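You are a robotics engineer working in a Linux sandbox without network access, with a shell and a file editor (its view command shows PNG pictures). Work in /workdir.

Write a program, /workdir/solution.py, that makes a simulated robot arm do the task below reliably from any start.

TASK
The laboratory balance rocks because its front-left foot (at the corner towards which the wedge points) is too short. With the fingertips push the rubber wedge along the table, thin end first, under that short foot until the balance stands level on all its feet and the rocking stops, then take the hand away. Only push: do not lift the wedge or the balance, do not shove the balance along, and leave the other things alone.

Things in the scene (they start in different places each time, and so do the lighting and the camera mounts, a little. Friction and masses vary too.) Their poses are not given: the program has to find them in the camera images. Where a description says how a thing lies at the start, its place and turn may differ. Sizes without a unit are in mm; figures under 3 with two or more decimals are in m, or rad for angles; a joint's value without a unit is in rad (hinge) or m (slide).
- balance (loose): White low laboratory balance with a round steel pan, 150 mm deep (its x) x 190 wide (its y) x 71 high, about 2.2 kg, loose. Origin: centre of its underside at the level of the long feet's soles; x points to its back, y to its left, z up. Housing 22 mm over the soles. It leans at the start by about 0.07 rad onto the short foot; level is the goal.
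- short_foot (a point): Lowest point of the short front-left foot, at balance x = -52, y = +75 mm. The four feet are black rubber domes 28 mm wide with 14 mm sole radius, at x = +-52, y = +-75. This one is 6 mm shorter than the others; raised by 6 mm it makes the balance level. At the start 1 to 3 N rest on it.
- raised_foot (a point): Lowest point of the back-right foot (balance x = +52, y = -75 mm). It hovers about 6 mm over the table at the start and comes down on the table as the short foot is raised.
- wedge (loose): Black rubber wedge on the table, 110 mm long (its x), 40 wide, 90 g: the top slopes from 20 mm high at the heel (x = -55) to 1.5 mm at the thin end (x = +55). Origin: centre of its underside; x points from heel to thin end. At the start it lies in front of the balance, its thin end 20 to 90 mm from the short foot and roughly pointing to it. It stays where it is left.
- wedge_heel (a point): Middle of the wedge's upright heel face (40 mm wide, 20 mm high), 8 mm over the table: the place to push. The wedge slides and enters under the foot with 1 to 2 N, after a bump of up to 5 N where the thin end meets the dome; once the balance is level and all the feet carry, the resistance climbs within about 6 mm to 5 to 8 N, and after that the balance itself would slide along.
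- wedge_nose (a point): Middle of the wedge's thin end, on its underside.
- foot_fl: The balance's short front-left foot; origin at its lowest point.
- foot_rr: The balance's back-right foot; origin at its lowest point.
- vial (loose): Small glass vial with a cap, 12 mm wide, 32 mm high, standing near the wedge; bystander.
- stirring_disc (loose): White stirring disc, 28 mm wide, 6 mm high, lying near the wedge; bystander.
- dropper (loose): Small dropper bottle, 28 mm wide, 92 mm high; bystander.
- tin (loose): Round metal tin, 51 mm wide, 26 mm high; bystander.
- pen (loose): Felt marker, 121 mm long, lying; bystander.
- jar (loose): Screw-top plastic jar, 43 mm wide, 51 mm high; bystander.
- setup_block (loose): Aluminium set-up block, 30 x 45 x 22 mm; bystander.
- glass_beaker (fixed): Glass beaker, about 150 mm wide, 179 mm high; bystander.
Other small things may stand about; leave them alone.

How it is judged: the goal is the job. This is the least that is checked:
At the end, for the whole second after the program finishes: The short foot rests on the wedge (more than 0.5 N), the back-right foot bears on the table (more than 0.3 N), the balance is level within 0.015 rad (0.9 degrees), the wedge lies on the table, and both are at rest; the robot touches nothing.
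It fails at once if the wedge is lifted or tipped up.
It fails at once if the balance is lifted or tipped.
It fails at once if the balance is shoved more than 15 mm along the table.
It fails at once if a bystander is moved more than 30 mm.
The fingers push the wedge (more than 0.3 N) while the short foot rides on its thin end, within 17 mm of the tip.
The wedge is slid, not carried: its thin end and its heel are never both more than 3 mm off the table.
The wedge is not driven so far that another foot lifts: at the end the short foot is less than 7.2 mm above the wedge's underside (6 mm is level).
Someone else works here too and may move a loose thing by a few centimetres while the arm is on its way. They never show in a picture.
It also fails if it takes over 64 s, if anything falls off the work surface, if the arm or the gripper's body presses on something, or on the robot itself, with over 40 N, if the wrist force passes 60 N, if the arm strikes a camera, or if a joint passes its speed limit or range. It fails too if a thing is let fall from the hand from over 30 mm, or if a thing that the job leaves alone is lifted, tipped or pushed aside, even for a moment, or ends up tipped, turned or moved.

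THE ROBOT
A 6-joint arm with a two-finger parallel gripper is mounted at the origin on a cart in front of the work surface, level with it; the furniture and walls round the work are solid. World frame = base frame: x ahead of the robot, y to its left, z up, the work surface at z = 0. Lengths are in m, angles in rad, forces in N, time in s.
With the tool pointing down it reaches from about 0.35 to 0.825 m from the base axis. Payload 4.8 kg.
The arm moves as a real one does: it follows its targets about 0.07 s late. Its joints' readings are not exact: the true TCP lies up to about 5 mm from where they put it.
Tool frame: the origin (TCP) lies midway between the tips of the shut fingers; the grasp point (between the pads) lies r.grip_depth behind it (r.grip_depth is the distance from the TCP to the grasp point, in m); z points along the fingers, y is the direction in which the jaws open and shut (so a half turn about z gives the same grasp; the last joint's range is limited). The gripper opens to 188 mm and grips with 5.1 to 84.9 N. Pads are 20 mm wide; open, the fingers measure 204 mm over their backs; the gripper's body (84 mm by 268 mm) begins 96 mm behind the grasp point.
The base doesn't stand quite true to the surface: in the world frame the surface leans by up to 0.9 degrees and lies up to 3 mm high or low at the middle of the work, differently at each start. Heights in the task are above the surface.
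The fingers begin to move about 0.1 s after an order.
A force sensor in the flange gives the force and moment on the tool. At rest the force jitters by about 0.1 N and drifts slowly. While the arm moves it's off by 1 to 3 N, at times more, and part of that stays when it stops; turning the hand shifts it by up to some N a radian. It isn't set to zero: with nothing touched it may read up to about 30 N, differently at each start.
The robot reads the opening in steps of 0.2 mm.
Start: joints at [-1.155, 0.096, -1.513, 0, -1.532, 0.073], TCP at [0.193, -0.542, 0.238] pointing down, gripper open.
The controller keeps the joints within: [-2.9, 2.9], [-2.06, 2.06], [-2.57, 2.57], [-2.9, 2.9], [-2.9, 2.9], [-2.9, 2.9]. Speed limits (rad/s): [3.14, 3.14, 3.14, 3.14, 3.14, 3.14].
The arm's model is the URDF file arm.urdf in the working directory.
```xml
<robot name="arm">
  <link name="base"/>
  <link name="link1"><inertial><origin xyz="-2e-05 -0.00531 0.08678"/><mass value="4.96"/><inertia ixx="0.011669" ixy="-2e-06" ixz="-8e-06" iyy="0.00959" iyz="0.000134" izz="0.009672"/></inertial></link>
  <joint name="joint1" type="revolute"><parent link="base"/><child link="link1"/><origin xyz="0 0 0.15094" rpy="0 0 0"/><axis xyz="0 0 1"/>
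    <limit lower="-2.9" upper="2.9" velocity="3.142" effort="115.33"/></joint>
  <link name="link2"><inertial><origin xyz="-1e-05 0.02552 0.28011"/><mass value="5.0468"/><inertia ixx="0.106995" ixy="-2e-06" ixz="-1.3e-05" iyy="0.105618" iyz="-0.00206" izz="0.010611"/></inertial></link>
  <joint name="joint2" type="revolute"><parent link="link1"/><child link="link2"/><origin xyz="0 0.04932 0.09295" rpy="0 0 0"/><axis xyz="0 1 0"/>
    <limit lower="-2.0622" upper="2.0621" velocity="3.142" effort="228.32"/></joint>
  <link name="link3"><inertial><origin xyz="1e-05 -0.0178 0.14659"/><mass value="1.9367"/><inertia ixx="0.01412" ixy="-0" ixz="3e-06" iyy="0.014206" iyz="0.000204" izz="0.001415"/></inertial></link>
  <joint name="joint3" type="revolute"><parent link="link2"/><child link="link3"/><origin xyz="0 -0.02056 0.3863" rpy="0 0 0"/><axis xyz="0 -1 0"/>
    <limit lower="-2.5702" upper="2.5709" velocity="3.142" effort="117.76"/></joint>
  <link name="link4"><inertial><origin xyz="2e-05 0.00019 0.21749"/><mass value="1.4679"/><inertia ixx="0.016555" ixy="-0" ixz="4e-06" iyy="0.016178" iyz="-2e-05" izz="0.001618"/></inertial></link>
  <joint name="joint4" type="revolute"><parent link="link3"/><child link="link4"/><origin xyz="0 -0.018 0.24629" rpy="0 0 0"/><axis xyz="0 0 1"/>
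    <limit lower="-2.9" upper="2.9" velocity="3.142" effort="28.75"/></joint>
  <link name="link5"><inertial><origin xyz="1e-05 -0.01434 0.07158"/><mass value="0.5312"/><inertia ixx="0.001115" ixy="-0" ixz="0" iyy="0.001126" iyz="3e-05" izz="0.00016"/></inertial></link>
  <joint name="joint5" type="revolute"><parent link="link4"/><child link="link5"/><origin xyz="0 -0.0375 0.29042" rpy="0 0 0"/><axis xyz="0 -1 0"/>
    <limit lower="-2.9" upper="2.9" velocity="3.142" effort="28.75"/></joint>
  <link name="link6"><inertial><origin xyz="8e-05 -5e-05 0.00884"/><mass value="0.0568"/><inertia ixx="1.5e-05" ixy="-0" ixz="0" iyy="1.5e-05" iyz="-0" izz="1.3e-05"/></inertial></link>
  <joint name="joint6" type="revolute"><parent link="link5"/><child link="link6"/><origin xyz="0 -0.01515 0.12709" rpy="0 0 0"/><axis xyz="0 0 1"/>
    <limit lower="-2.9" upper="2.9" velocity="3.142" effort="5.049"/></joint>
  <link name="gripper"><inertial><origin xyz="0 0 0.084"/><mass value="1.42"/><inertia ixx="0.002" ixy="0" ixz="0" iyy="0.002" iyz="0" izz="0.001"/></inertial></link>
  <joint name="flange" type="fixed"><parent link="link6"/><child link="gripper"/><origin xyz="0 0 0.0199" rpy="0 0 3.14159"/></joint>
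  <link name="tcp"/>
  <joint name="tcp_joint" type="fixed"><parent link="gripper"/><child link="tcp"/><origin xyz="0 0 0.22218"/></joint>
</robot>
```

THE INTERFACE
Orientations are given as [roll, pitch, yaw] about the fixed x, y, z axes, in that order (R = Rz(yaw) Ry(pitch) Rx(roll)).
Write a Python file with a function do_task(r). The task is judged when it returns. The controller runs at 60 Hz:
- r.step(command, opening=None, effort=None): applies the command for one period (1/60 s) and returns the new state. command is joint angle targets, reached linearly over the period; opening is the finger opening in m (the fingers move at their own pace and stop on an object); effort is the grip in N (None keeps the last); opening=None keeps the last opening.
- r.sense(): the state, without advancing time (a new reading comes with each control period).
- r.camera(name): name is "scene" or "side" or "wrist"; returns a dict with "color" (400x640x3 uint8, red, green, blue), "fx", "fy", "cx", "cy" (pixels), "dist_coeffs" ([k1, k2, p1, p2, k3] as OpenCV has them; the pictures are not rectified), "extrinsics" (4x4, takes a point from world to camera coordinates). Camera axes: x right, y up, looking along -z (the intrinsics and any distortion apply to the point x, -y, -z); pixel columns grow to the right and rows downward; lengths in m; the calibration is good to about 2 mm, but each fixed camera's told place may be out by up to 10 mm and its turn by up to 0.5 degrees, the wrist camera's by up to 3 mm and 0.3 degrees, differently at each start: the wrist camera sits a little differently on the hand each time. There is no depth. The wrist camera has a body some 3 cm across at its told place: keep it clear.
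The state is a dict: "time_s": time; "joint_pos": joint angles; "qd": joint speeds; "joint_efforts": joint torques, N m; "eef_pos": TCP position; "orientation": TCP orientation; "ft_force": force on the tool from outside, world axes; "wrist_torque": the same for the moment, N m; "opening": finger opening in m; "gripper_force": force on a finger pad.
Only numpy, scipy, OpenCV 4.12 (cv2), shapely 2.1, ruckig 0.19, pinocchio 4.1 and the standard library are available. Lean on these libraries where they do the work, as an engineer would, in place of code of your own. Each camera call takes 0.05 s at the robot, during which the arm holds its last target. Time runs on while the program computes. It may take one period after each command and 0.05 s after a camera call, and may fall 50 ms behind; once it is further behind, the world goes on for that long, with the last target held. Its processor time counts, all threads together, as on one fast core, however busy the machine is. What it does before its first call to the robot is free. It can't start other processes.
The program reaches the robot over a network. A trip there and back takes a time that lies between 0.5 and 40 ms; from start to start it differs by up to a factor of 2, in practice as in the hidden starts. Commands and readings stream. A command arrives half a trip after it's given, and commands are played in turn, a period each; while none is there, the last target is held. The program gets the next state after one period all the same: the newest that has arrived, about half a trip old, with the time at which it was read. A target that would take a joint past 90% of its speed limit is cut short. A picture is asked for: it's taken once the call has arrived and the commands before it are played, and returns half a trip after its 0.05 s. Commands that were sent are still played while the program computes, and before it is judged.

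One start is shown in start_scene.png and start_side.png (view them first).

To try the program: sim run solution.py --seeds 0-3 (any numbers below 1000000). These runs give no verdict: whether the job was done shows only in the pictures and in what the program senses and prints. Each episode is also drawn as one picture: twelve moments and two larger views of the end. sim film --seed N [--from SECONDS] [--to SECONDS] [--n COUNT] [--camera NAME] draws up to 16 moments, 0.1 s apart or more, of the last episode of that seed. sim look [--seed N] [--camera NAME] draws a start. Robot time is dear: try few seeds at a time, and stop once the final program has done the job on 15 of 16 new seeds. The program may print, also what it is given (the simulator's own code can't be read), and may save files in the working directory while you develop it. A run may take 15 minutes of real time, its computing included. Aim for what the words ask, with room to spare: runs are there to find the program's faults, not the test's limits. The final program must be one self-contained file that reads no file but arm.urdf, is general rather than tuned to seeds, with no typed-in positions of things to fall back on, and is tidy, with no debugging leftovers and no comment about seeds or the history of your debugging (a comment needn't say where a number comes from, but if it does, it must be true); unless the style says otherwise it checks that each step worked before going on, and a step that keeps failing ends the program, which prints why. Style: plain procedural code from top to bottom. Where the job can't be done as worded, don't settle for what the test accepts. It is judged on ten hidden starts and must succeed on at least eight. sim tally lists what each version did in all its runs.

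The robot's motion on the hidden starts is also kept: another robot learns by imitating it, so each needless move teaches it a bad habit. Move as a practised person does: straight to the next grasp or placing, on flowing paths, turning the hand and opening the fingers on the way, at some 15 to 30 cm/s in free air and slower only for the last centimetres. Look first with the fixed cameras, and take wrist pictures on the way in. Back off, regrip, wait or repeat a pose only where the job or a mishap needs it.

View /workdir/start_scene.png

View /workdir/start_side.png

```bash
cd /workdir; ls -la; cat arm.urdf | head -50; sim --help; nproc; python3 -V
```

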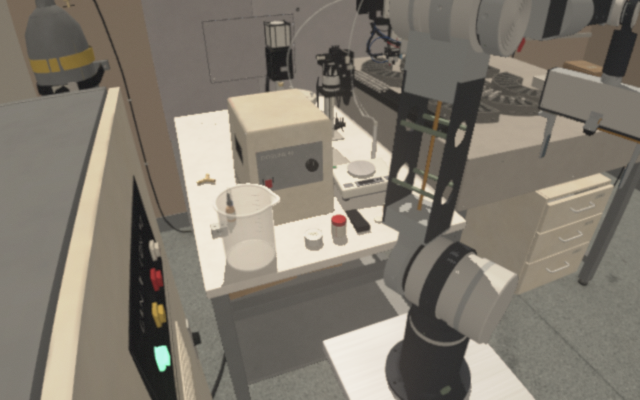

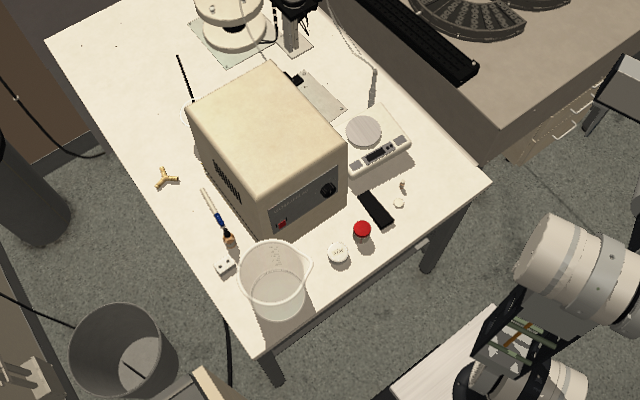

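```text
total 708
drwxr-xr-x  3 agent agent   4096 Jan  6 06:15 .
drwxr-xr-x 23 root  root    4096 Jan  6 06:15 ..
-rw-r--r--  1 agent agent   3037 Jan  1  1970 arm.urdf
drwxr-xr-x  2 agent agent   4096 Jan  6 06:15 pics
-rw-r--r--  1 agent agent 316821 Jan  1  1970 start_scene.png
-rw-r--r--  1 agent agent 385933 Jan  1  1970 start_side.png
<robot name="arm">
  <link name="base"/>
  <link name="link1"><inertial><origin xyz="-2e-05 -0.00531 0.08678"/><mass value="4.96"/><inertia ixx="0.011669" ixy="-2e-06" ixz="-8e-06" iyy="0.00959" iyz="0.000134" izz="0.009672"/></inertial></link>
  <joint name="joint1" type="revolute"><parent link="base"/><child link="link1"/><origin xyz="0 0 0.15094" rpy="0 0 0"/><axis xyz="0 0 1"/>
    <limit lower="-2.9" upper="2.9" velocity="3.142" effort="115.33"/></joint>
  <link name="link2"><inertial><origin xyz="-1e-05 0.02552 0.28011"/><mass value="5.0468"/><inertia ixx="0.106995" ixy="-2e-06" ixz="-1.3e-05" iyy="0.105618" iyz="-0.00206" izz="0.010611"/></inertial></link>
  <joint name="joint2" type="revolute"><parent link="link1"/><child link="link2"/><origin xyz="0 0.04932 0.09295" rpy="0 0 0"/><axis xyz="0 1 0"/>
    <limit lower="-2.0622" upper="2.0621" velocity="3.142" effort="228.32"/></joint>
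  <link name="link3"><inertial><origin xyz="1e-05 -0.0178 0.14659"/><mass value="1.9367"/><inertia ixx="0.01412" ixy="-0" ixz="3e-06" iyy="0.014206" iyz="0.000204" izz="0.001415"/></inertial></link>
  <joint name="joint3" type="revolute"><parent link="link2"/><child link="link3"/><origin xyz="0 -0.02056 0.3863" rpy="0 0 0"/><axis xyz="0 -1 0"/>
    <limit lower="-2.5702" upper="2.5709" velocity="3.142" effort="117.76"/></joint>
  <link name="link4"><inertial><origin xyz="2e-05 0.00019 0.21749"/><mass value="1.4679"/><inertia ixx="0.016555" ixy="-0" ixz="4e-06" iyy="0.016178" iyz="-2e-05" izz="0.001618"/></inertial></link>
  <joint name="joint4" type="revolute"><parent link="link3"/><child link="link4"/><origin xyz="0 -0.018 0.24629" rpy="0 0 0"/><axis xyz="0 0 1"/>
    <limit lower="-2.9" upper="2.9" velocity="3.142" effort="28.75"/></joint>
  <link name="link5"><inertial><origin xyz="1e-05 -0.01434 0.07158"/><mass value="0.5312"/><inertia ixx="0.001115" ixy="-0" ixz="0" iyy="0.001126" iyz="3e-05" izz="0.00016"/></inertial></link>
  <joint name="joint5" type="revolute"><parent link="link4"/><child link="link5"/><origin xyz="0 -0.0375 0.29042" rpy="0 0 0"/><axis xyz="0 -1 0"/>
    <limit lower="-2.9" upper="2.9" velocity="3.142" effort="28.75"/></joint>
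  <link name="link6"><inertial><origin xyz="8e-05 -5e-05 0.00884"/><mass value="0.0568"/><inertia ixx="1.5e-05" ixy="-0" ixz="0" iyy="1.5e-05" iyz="-0" izz="1.3e-05"/></inertial></link>
  <joint name="joint6" type="revolute"><parent link="link5"/><child link="link6"/><origin xyz="0 -0.01515 0.12709" rpy="0 0 0"/><axis xyz="0 0 1"/>
    <limit lower="-2.9" upper="2.9" velocity="3.142" effort="5.049"/></joint>
  <link name="gripper"><inertial><origin xyz="0 0 0.084"/><mass value="1.42"/><inertia ixx="0.002" ixy="0" ixz="0" iyy="0.002" iyz="0" izz="0.001"/></inertial></link>
  <joint name="flange" type="fixed"><parent link="link6"/><child link="gripper"/><origin xyz="0 0 0.0199" rpy="0 0 3.14159"/></joint>
  <link name="tcp"/>
  <joint name="tcp_joint" type="fixed"><parent link="gripper"/><child link="tcp"/><origin xyz="0 0 0.22218"/></joint>
</robot>usage: sim [-h] {run,look,film,tally} ...

positional arguments:
  {run,look,film,tally}

options:
  -h, --help            show this help message and exit
4
Python 3.13.15
```

```bash
cd /workdir; sim run --help; sim look --help; sim film --help; for s in 1 2 3; do sim look --seed $s --camera side; done; sim look --seed 1 --camera wrist; ls pics
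```

```text
usage: sim run [-h] [--seeds SEEDS] [--film] program

positional arguments:
  program

options:
  -h, --help     show this help message and exit
  --seeds SEEDS
  --film
usage: sim look [-h] [--seed SEED] [--camera CAMERA]

options:
  -h, --help       show this help message and exit
  --seed SEED
  --camera CAMERA
usage: sim film [-h] [--seed SEED] [--from START] [--to STOP] [--n N]
                [--camera CAMERA]

options:
  -h, --help       show this help message and exit
  --seed SEED
  --from START
  --to STOP
  --n N
  --camera CAMERA
picture: /workdir/pics/look_1.png
picture: /workdir/pics/look_2.png
picture: /workdir/pics/look_3.png
picture: /workdir/pics/look_4.png
look_1.png
look_2.png
look_3.png
look_4.png
```

View /workdir/pics/look_1.png

View /workdir/pics/look_2.png

View /workdir/pics/look_3.png

View /workdir/pics/look_4.png

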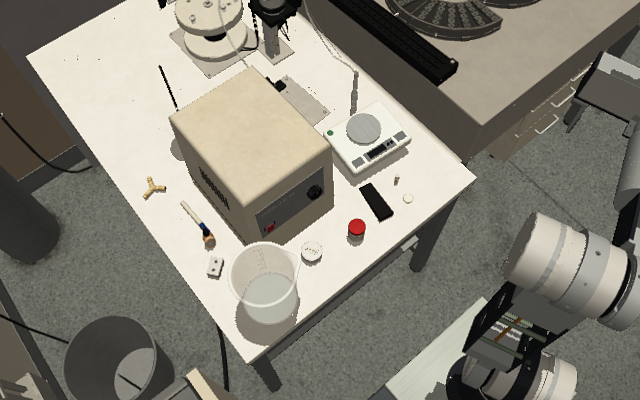

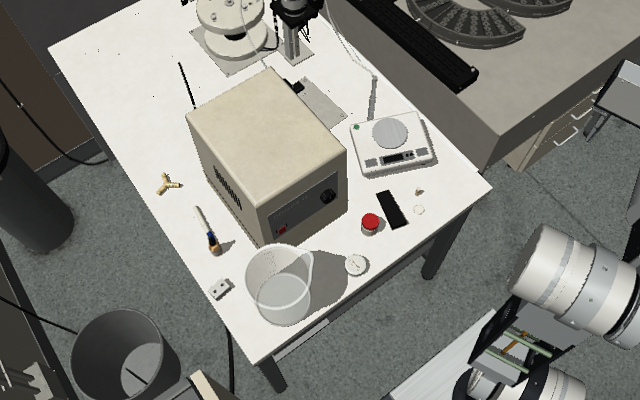

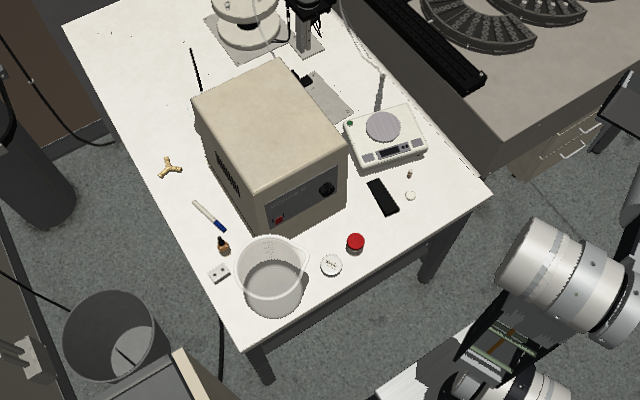

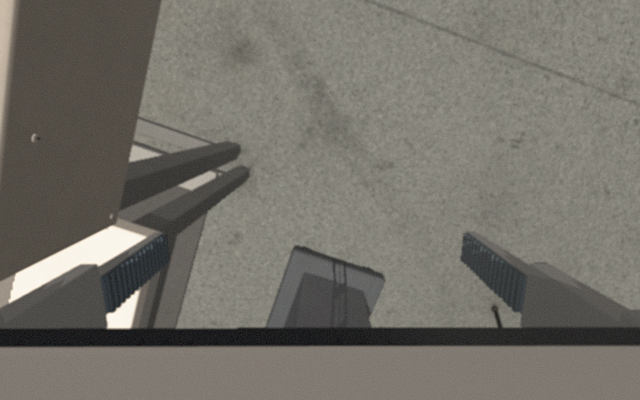

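```bash
cd /workdir; mkdir -p dev data; cat > dev/probe0.py <<'E'
import numpy as np, pickle, time
def do_task(r):
    np.set_printoptions(precision=4,suppress=True)
    s=r.sense(); print(s, r.grip_depth, [a for a in dir(r) if not a.startswith('_')])
    d={'s':s}
    for n in ('scene','side','wrist'):
        c=r.camera(n); d[n]=c
        print(n,{k:v for k,v in c.items() if k!='color'}); print(np.linalg.inv(c['extrinsics']))
    pickle.dump(d,open('data/p0_%d.pkl'%(time.time()*1000),'wb'))
E
sim run dev/probe0.py --seeds 0; ls data pics
```

```text
seed 0: ran (1.49 s)
  peaks (forces smoothed over 0.04 s; joint_speed as a share of its limit): {'wrist_N': 2.14, 'joint_speed': 0.01}
  printed:
    {'time_s': 0.0, 'joint_pos': array([-1.1546,  0.1009, -1.5194,  0.0046, -1.5285,  0.0735]), 'qd': array([ 0.0032, -0.0065,  0.0057, -0.0021, -0.0041, -0.0003]), 'joint_efforts': array([ -0.0865, -22.1802,  19.5026,  -1.2302,  -0.2602,   0.0017]), 'eef_pos': array([ 0.1946, -0.5397,  0.2323]), 'orientation': array([-3.1376,  0.0075, -1.2283]), 'ft_force': array([  7.2981,  13.9628, -23.3836]), 'wrist_torque': array([ 0.4487, -0.0208,  0.1283]), 'gripper_force': 0.0, 'opening': 0.18823800000000002} 0.0115 ['Unreachable', 'camera', 'grip_depth', 'sense', 'step']
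    scene {'fx': 401.07129014334333, 'fy': 401.07129014334333, 'cx': 319.4578348199241, 'cy': 196.4807383337195, 'dist_coeffs': array([-0.0986,  0.    ,  0.    ,  0.    ,  0.    ]), 'extrinsics': array([[-0.3644, -0.9306, -0.0347,  0.1895],
           [ 0.4957, -0.2253,  0.8388, -0.3189],
           [-0.7884,  0.2885,  0.5434, -0.742 ],
           [ 0.    ,  0.    ,  0.    ,  1.    ]])}
    [[-0.3644  0.4957 -0.7884 -0.3579]
     [-0.9306 -0.2253  0.2885  0.3185]
     [-0.0347  0.8388  0.5434  0.6773]
     [ 0.      0.      0.      1.    ]]
    side {'fx': 533.0793145428925, 'fy': 533.0793145428925, 'cx': 322.43486444857155, 'cy': 198.28903457612694, 'dist_coeffs': array([-0.0847,  0.    ,  0.    ,  0.    ,  0.    ]), 'extrinsics': array([[-0.6162, -0.7875, -0.0136,  0.3478],
           [ 0.6967, -0.553 ,  0.4569, -0.4282],
           [-0.3674,  0.272 ,  0.8894, -1.1381],
           [ 0.    ,  0.    ,  0.    ,  1.    ]])}
    [[-0.6162  0.6967 -0.3674  0.0945]
     [-0.7875 -0.553   0.272   0.3467]
     [-0.0136  0.4569  0.8894  1.2126]
     [ 0.      0.      0.      1.    ]]
    wrist {'fx': 332.20217992613107, 'fy': 332.20217992613107, 'cx': 318.0518638349318, 'cy': 203.7774334540026, 'dist_coeffs': array([0.0018, 0.    , 0.    , 0.    , 0.    ]), 'extrinsics': array([[-0.9417, -0.3363, -0.0042,  0.0018],
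           [ 0.3271, -0.9128, -0.2446, -0.524 ],
           [ 0.0785, -0.2317,  0.9696, -0.5794],
           [ 0.    ,  0.    ,  0.    ,  1.    ]])}
    [[-0.9417  0.3271  0.0785  0.2186]
     [-0.3363 -0.9128 -0.2317 -0.6119]
     [-0.0042 -0.2446  0.9696  0.4336]
     [ 0.      0.      0.      1.    ]]
1 run
data:
p0_1799216183301.pkl

pics:
look_1.png
look_2.png
look_3.png
look_4.png
```

```bash
cd /workdir; cat > dev/a.py <<'E'
import numpy as np, pickle, glob, cv2
from scipy.spatial.transform import Rotation as Ro
np.set_printoptions(precision=4,suppress=True)
d=pickle.load(open(sorted(glob.glob('data/p0*'))[0],'rb'))
s=d['s'];T=np.eye(4);T[:3,:3]=Ro.from_euler('xyz',s['orientation']).as_matrix();T[:3,3]=s['eef_pos']
print(T);print(np.linalg.inv(T)@np.linalg.inv(d['wrist']['extrinsics']))
def bp(c,u,v,z=0):
    K=np.array([[c['fx'],0,c['cx']],[0,c['fy'],c['cy']],[0,0,1]])
    x,y=cv2.undistortPoints(np.array([[[u,v]]],float),K,c['dist_coeffs'])[0,0]
    M=np.linalg.inv(c['extrinsics']);dd=M[:3,:3]@[x,-y,-1];return M[:3,3]+dd*(z-M[2,3])/dd[2]
c=d['side']
# ortho map
xs=np.arange(1.0,0.3,-0.0008);ys=np.arange(0.4,-0.4,-0.0008)
for n in ('side','scene'):
    c=d[n]
    X,Y=np.meshgrid(xs,ys,indexing='ij');P=np.stack([X,Y,0*X,1+0*X],-1)@c['extrinsics'].T
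    x=P[...,0]/-P[...,2];y=P[...,1]/P[...,2];f=1+c['dist_coeffs'][0]*(x*x+y*y)
    im=cv2.remap(c['color'],(x*f*c['fx']+c['cx']).astype('f'),(y*f*c['fy']+c['cy']).astype('f'),cv2.INTER_CUBIC)[...,::-1].copy()
    for k in range(0,1000,125):
        cv2.line(im,(k,0),(k,900),(255,0,0),1);cv2.line(im,(0,k),(1000,k),(255,0,0),1)
        cv2.putText(im,'%.1f'%(0.4-k*.0008),(k+2,12),0,.4,(0,0,255));cv2.putText(im,'%.1f'%(1-k*.0008),(2,k+25),0,.4,(0,0,255))
    cv2.imwrite('pics/o_%s.png'%n,im)
cv2.imwrite('pics/z.png',np.hstack([cv2.resize(d['side']['color'][80:260,300:460,::-1],None,fx=5,fy=5,interpolation=cv2.INTER_CUBIC),cv2.resize(d['scene']['color'][100:280,280:440,::-1],None,fx=5,fy=5,interpolation=cv2.INTER_CUBIC)]))
E
python3 dev/a.py
```

View /workdir/pics/o_side.png

View /workdir/pics/z.png

```text
[[ 0.3359 -0.9419  0.0013  0.1946]
 [-0.9419 -0.3358  0.0084 -0.5397]
 [-0.0075 -0.004  -1.      0.2323]
 [ 0.      0.      0.      1.    ]]
[[ 0.0005  0.9714  0.2373  0.0746]
 [ 1.     -0.0005  0.      0.0009]
 [ 0.0001  0.2373 -0.9714 -0.2019]
 [ 0.      0.      0.      1.    ]]
```

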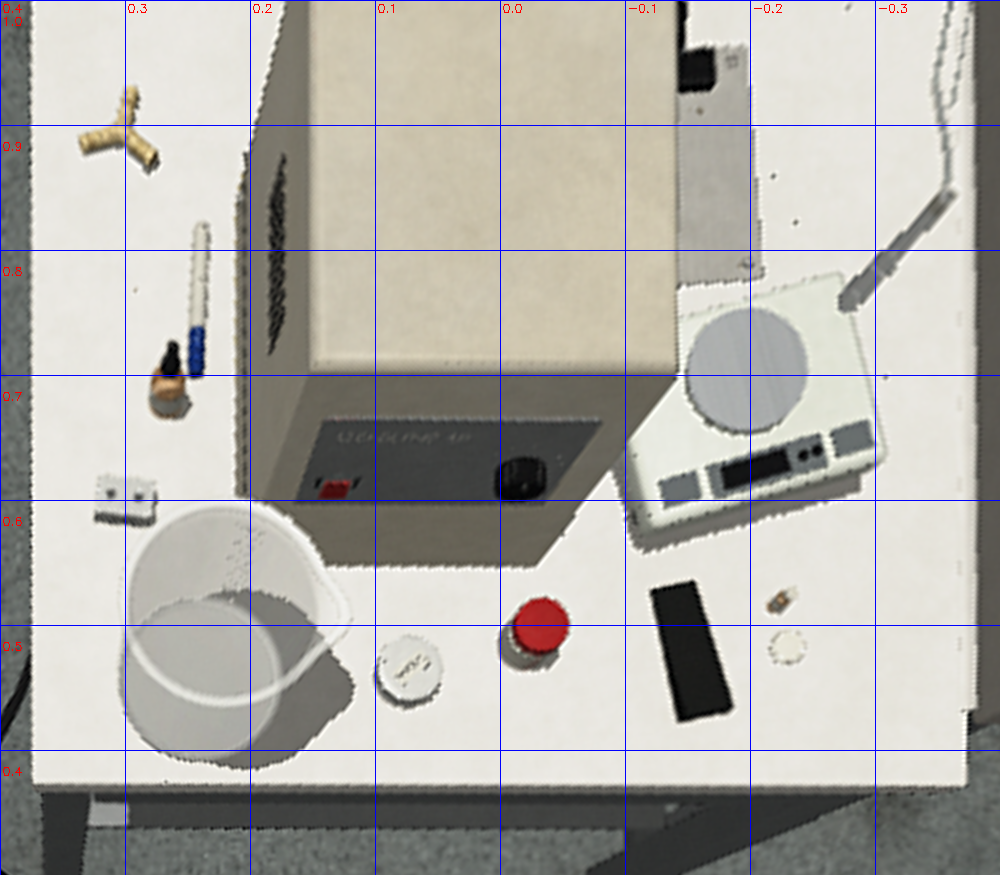

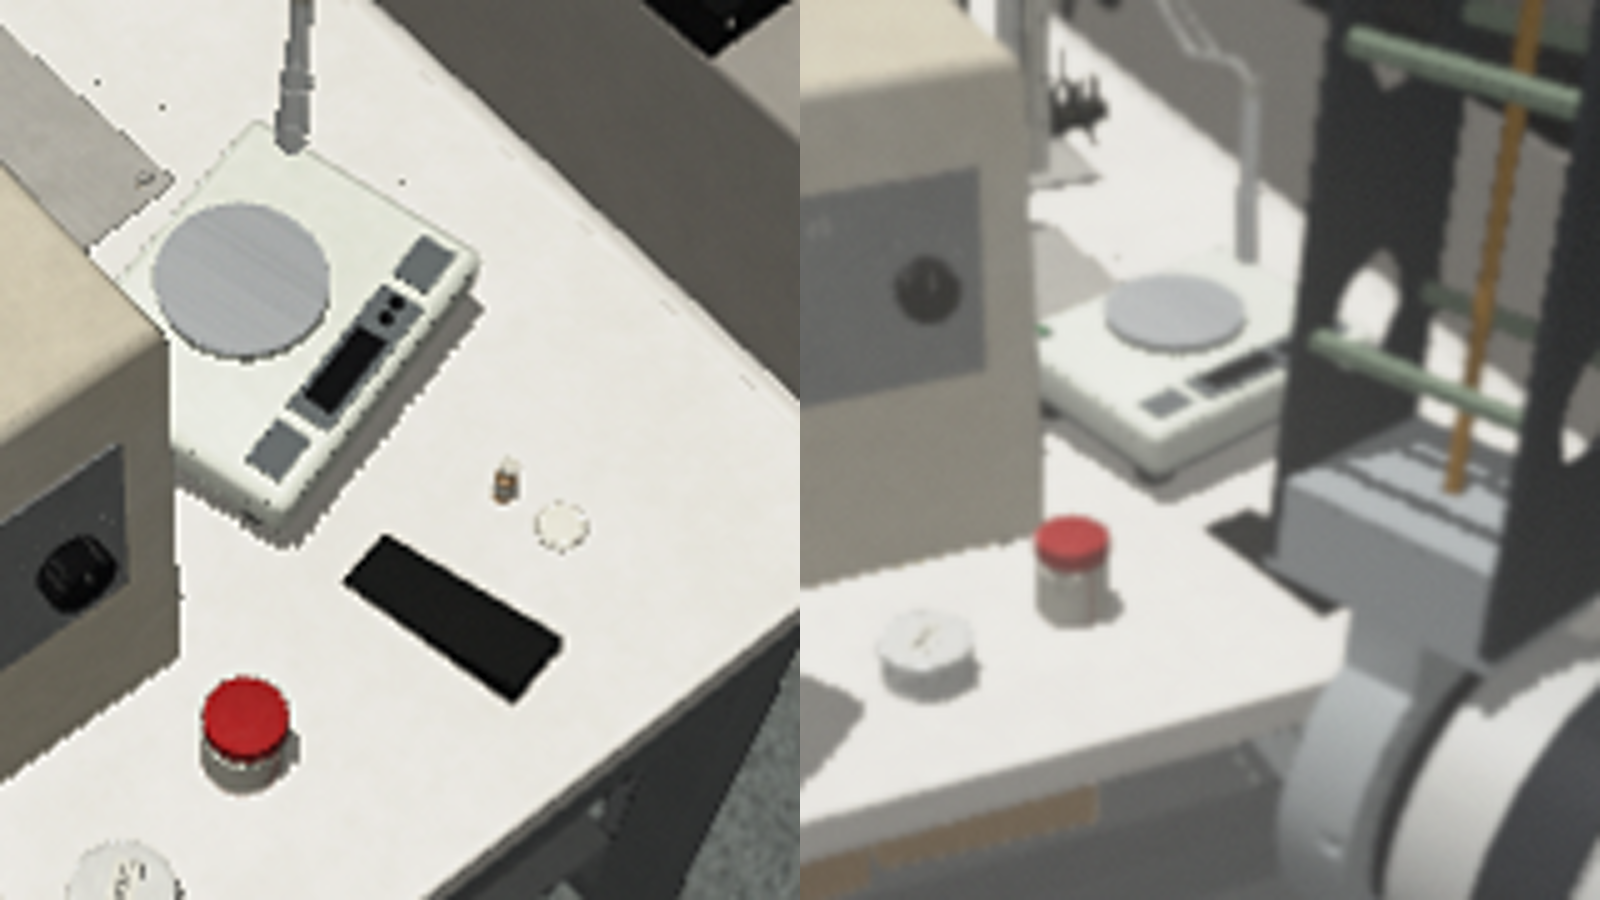

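```bash
cd /workdir; mkdir -p looks; for s in $(seq 0 35); do f=$(sim look --seed $s --camera side | awk '{print $2}'); mv $f looks/side_$s.png; done
cat > dev/b.py <<'E'
import numpy as np, pickle, glob, cv2
d=pickle.load(open(sorted(glob.glob('data/p0*'))[0],'rb'));c=d['side']
ref=cv2.cvtColor(c['color'],cv2.COLOR_RGB2GRAY)
sift=cv2.SIFT_create();m=np.zeros_like(ref);cv2.fillPoly(m,[np.array([[30,20],[330,0],[510,180],[260,380]])],255)
k0,d0=sift.detectAndCompute(ref,m)
xs=np.arange(.8,0.34,-0.0018);ys=np.arange(0.08,-0.38,-0.0018)
X,Y=np.meshgrid(xs,ys,indexing='ij');P=np.stack([X,Y,0*X,1+0*X],-1)@c['extrinsics'].T
x=P[...,0]/-P[...,2];y=P[...,1]/P[...,2];f=1+c['dist_coeffs'][0]*(x*x+y*y)
uv=np.stack([x*f*c['fx']+c['cx'],y*f*c['fy']+c['cy']],-1).astype('f')
T=[]
for s in range(36):
    im=cv2.imread('looks/side_%d.png'%s);k,dd=sift.detectAndCompute(cv2.cvtColor(im,6),None)
    mm=[a for a,b in cv2.BFMatcher().knnMatch(d0,dd,k=2) if a.distance<.8*b.distance]
    H,_=cv2.estimateAffinePartial2D(np.float32([k0[a.queryIdx].pt for a in mm]),np.float32([k[a.trainIdx].pt for a in mm]),ransacReprojThreshold=3)
    w=cv2.transform(uv,H);o=cv2.remap(im,w[...,0],w[...,1],cv2.INTER_CUBIC);cv2.putText(o,str(s),(5,20),0,.6,(0,0,255),2);T.append(o)
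cv2.imwrite('pics/z.png',np.vstack([np.hstack(T[i:i+6]) for i in range(0,36,6)]))
E
python3 dev/b.py
```

View /workdir/pics/z.png

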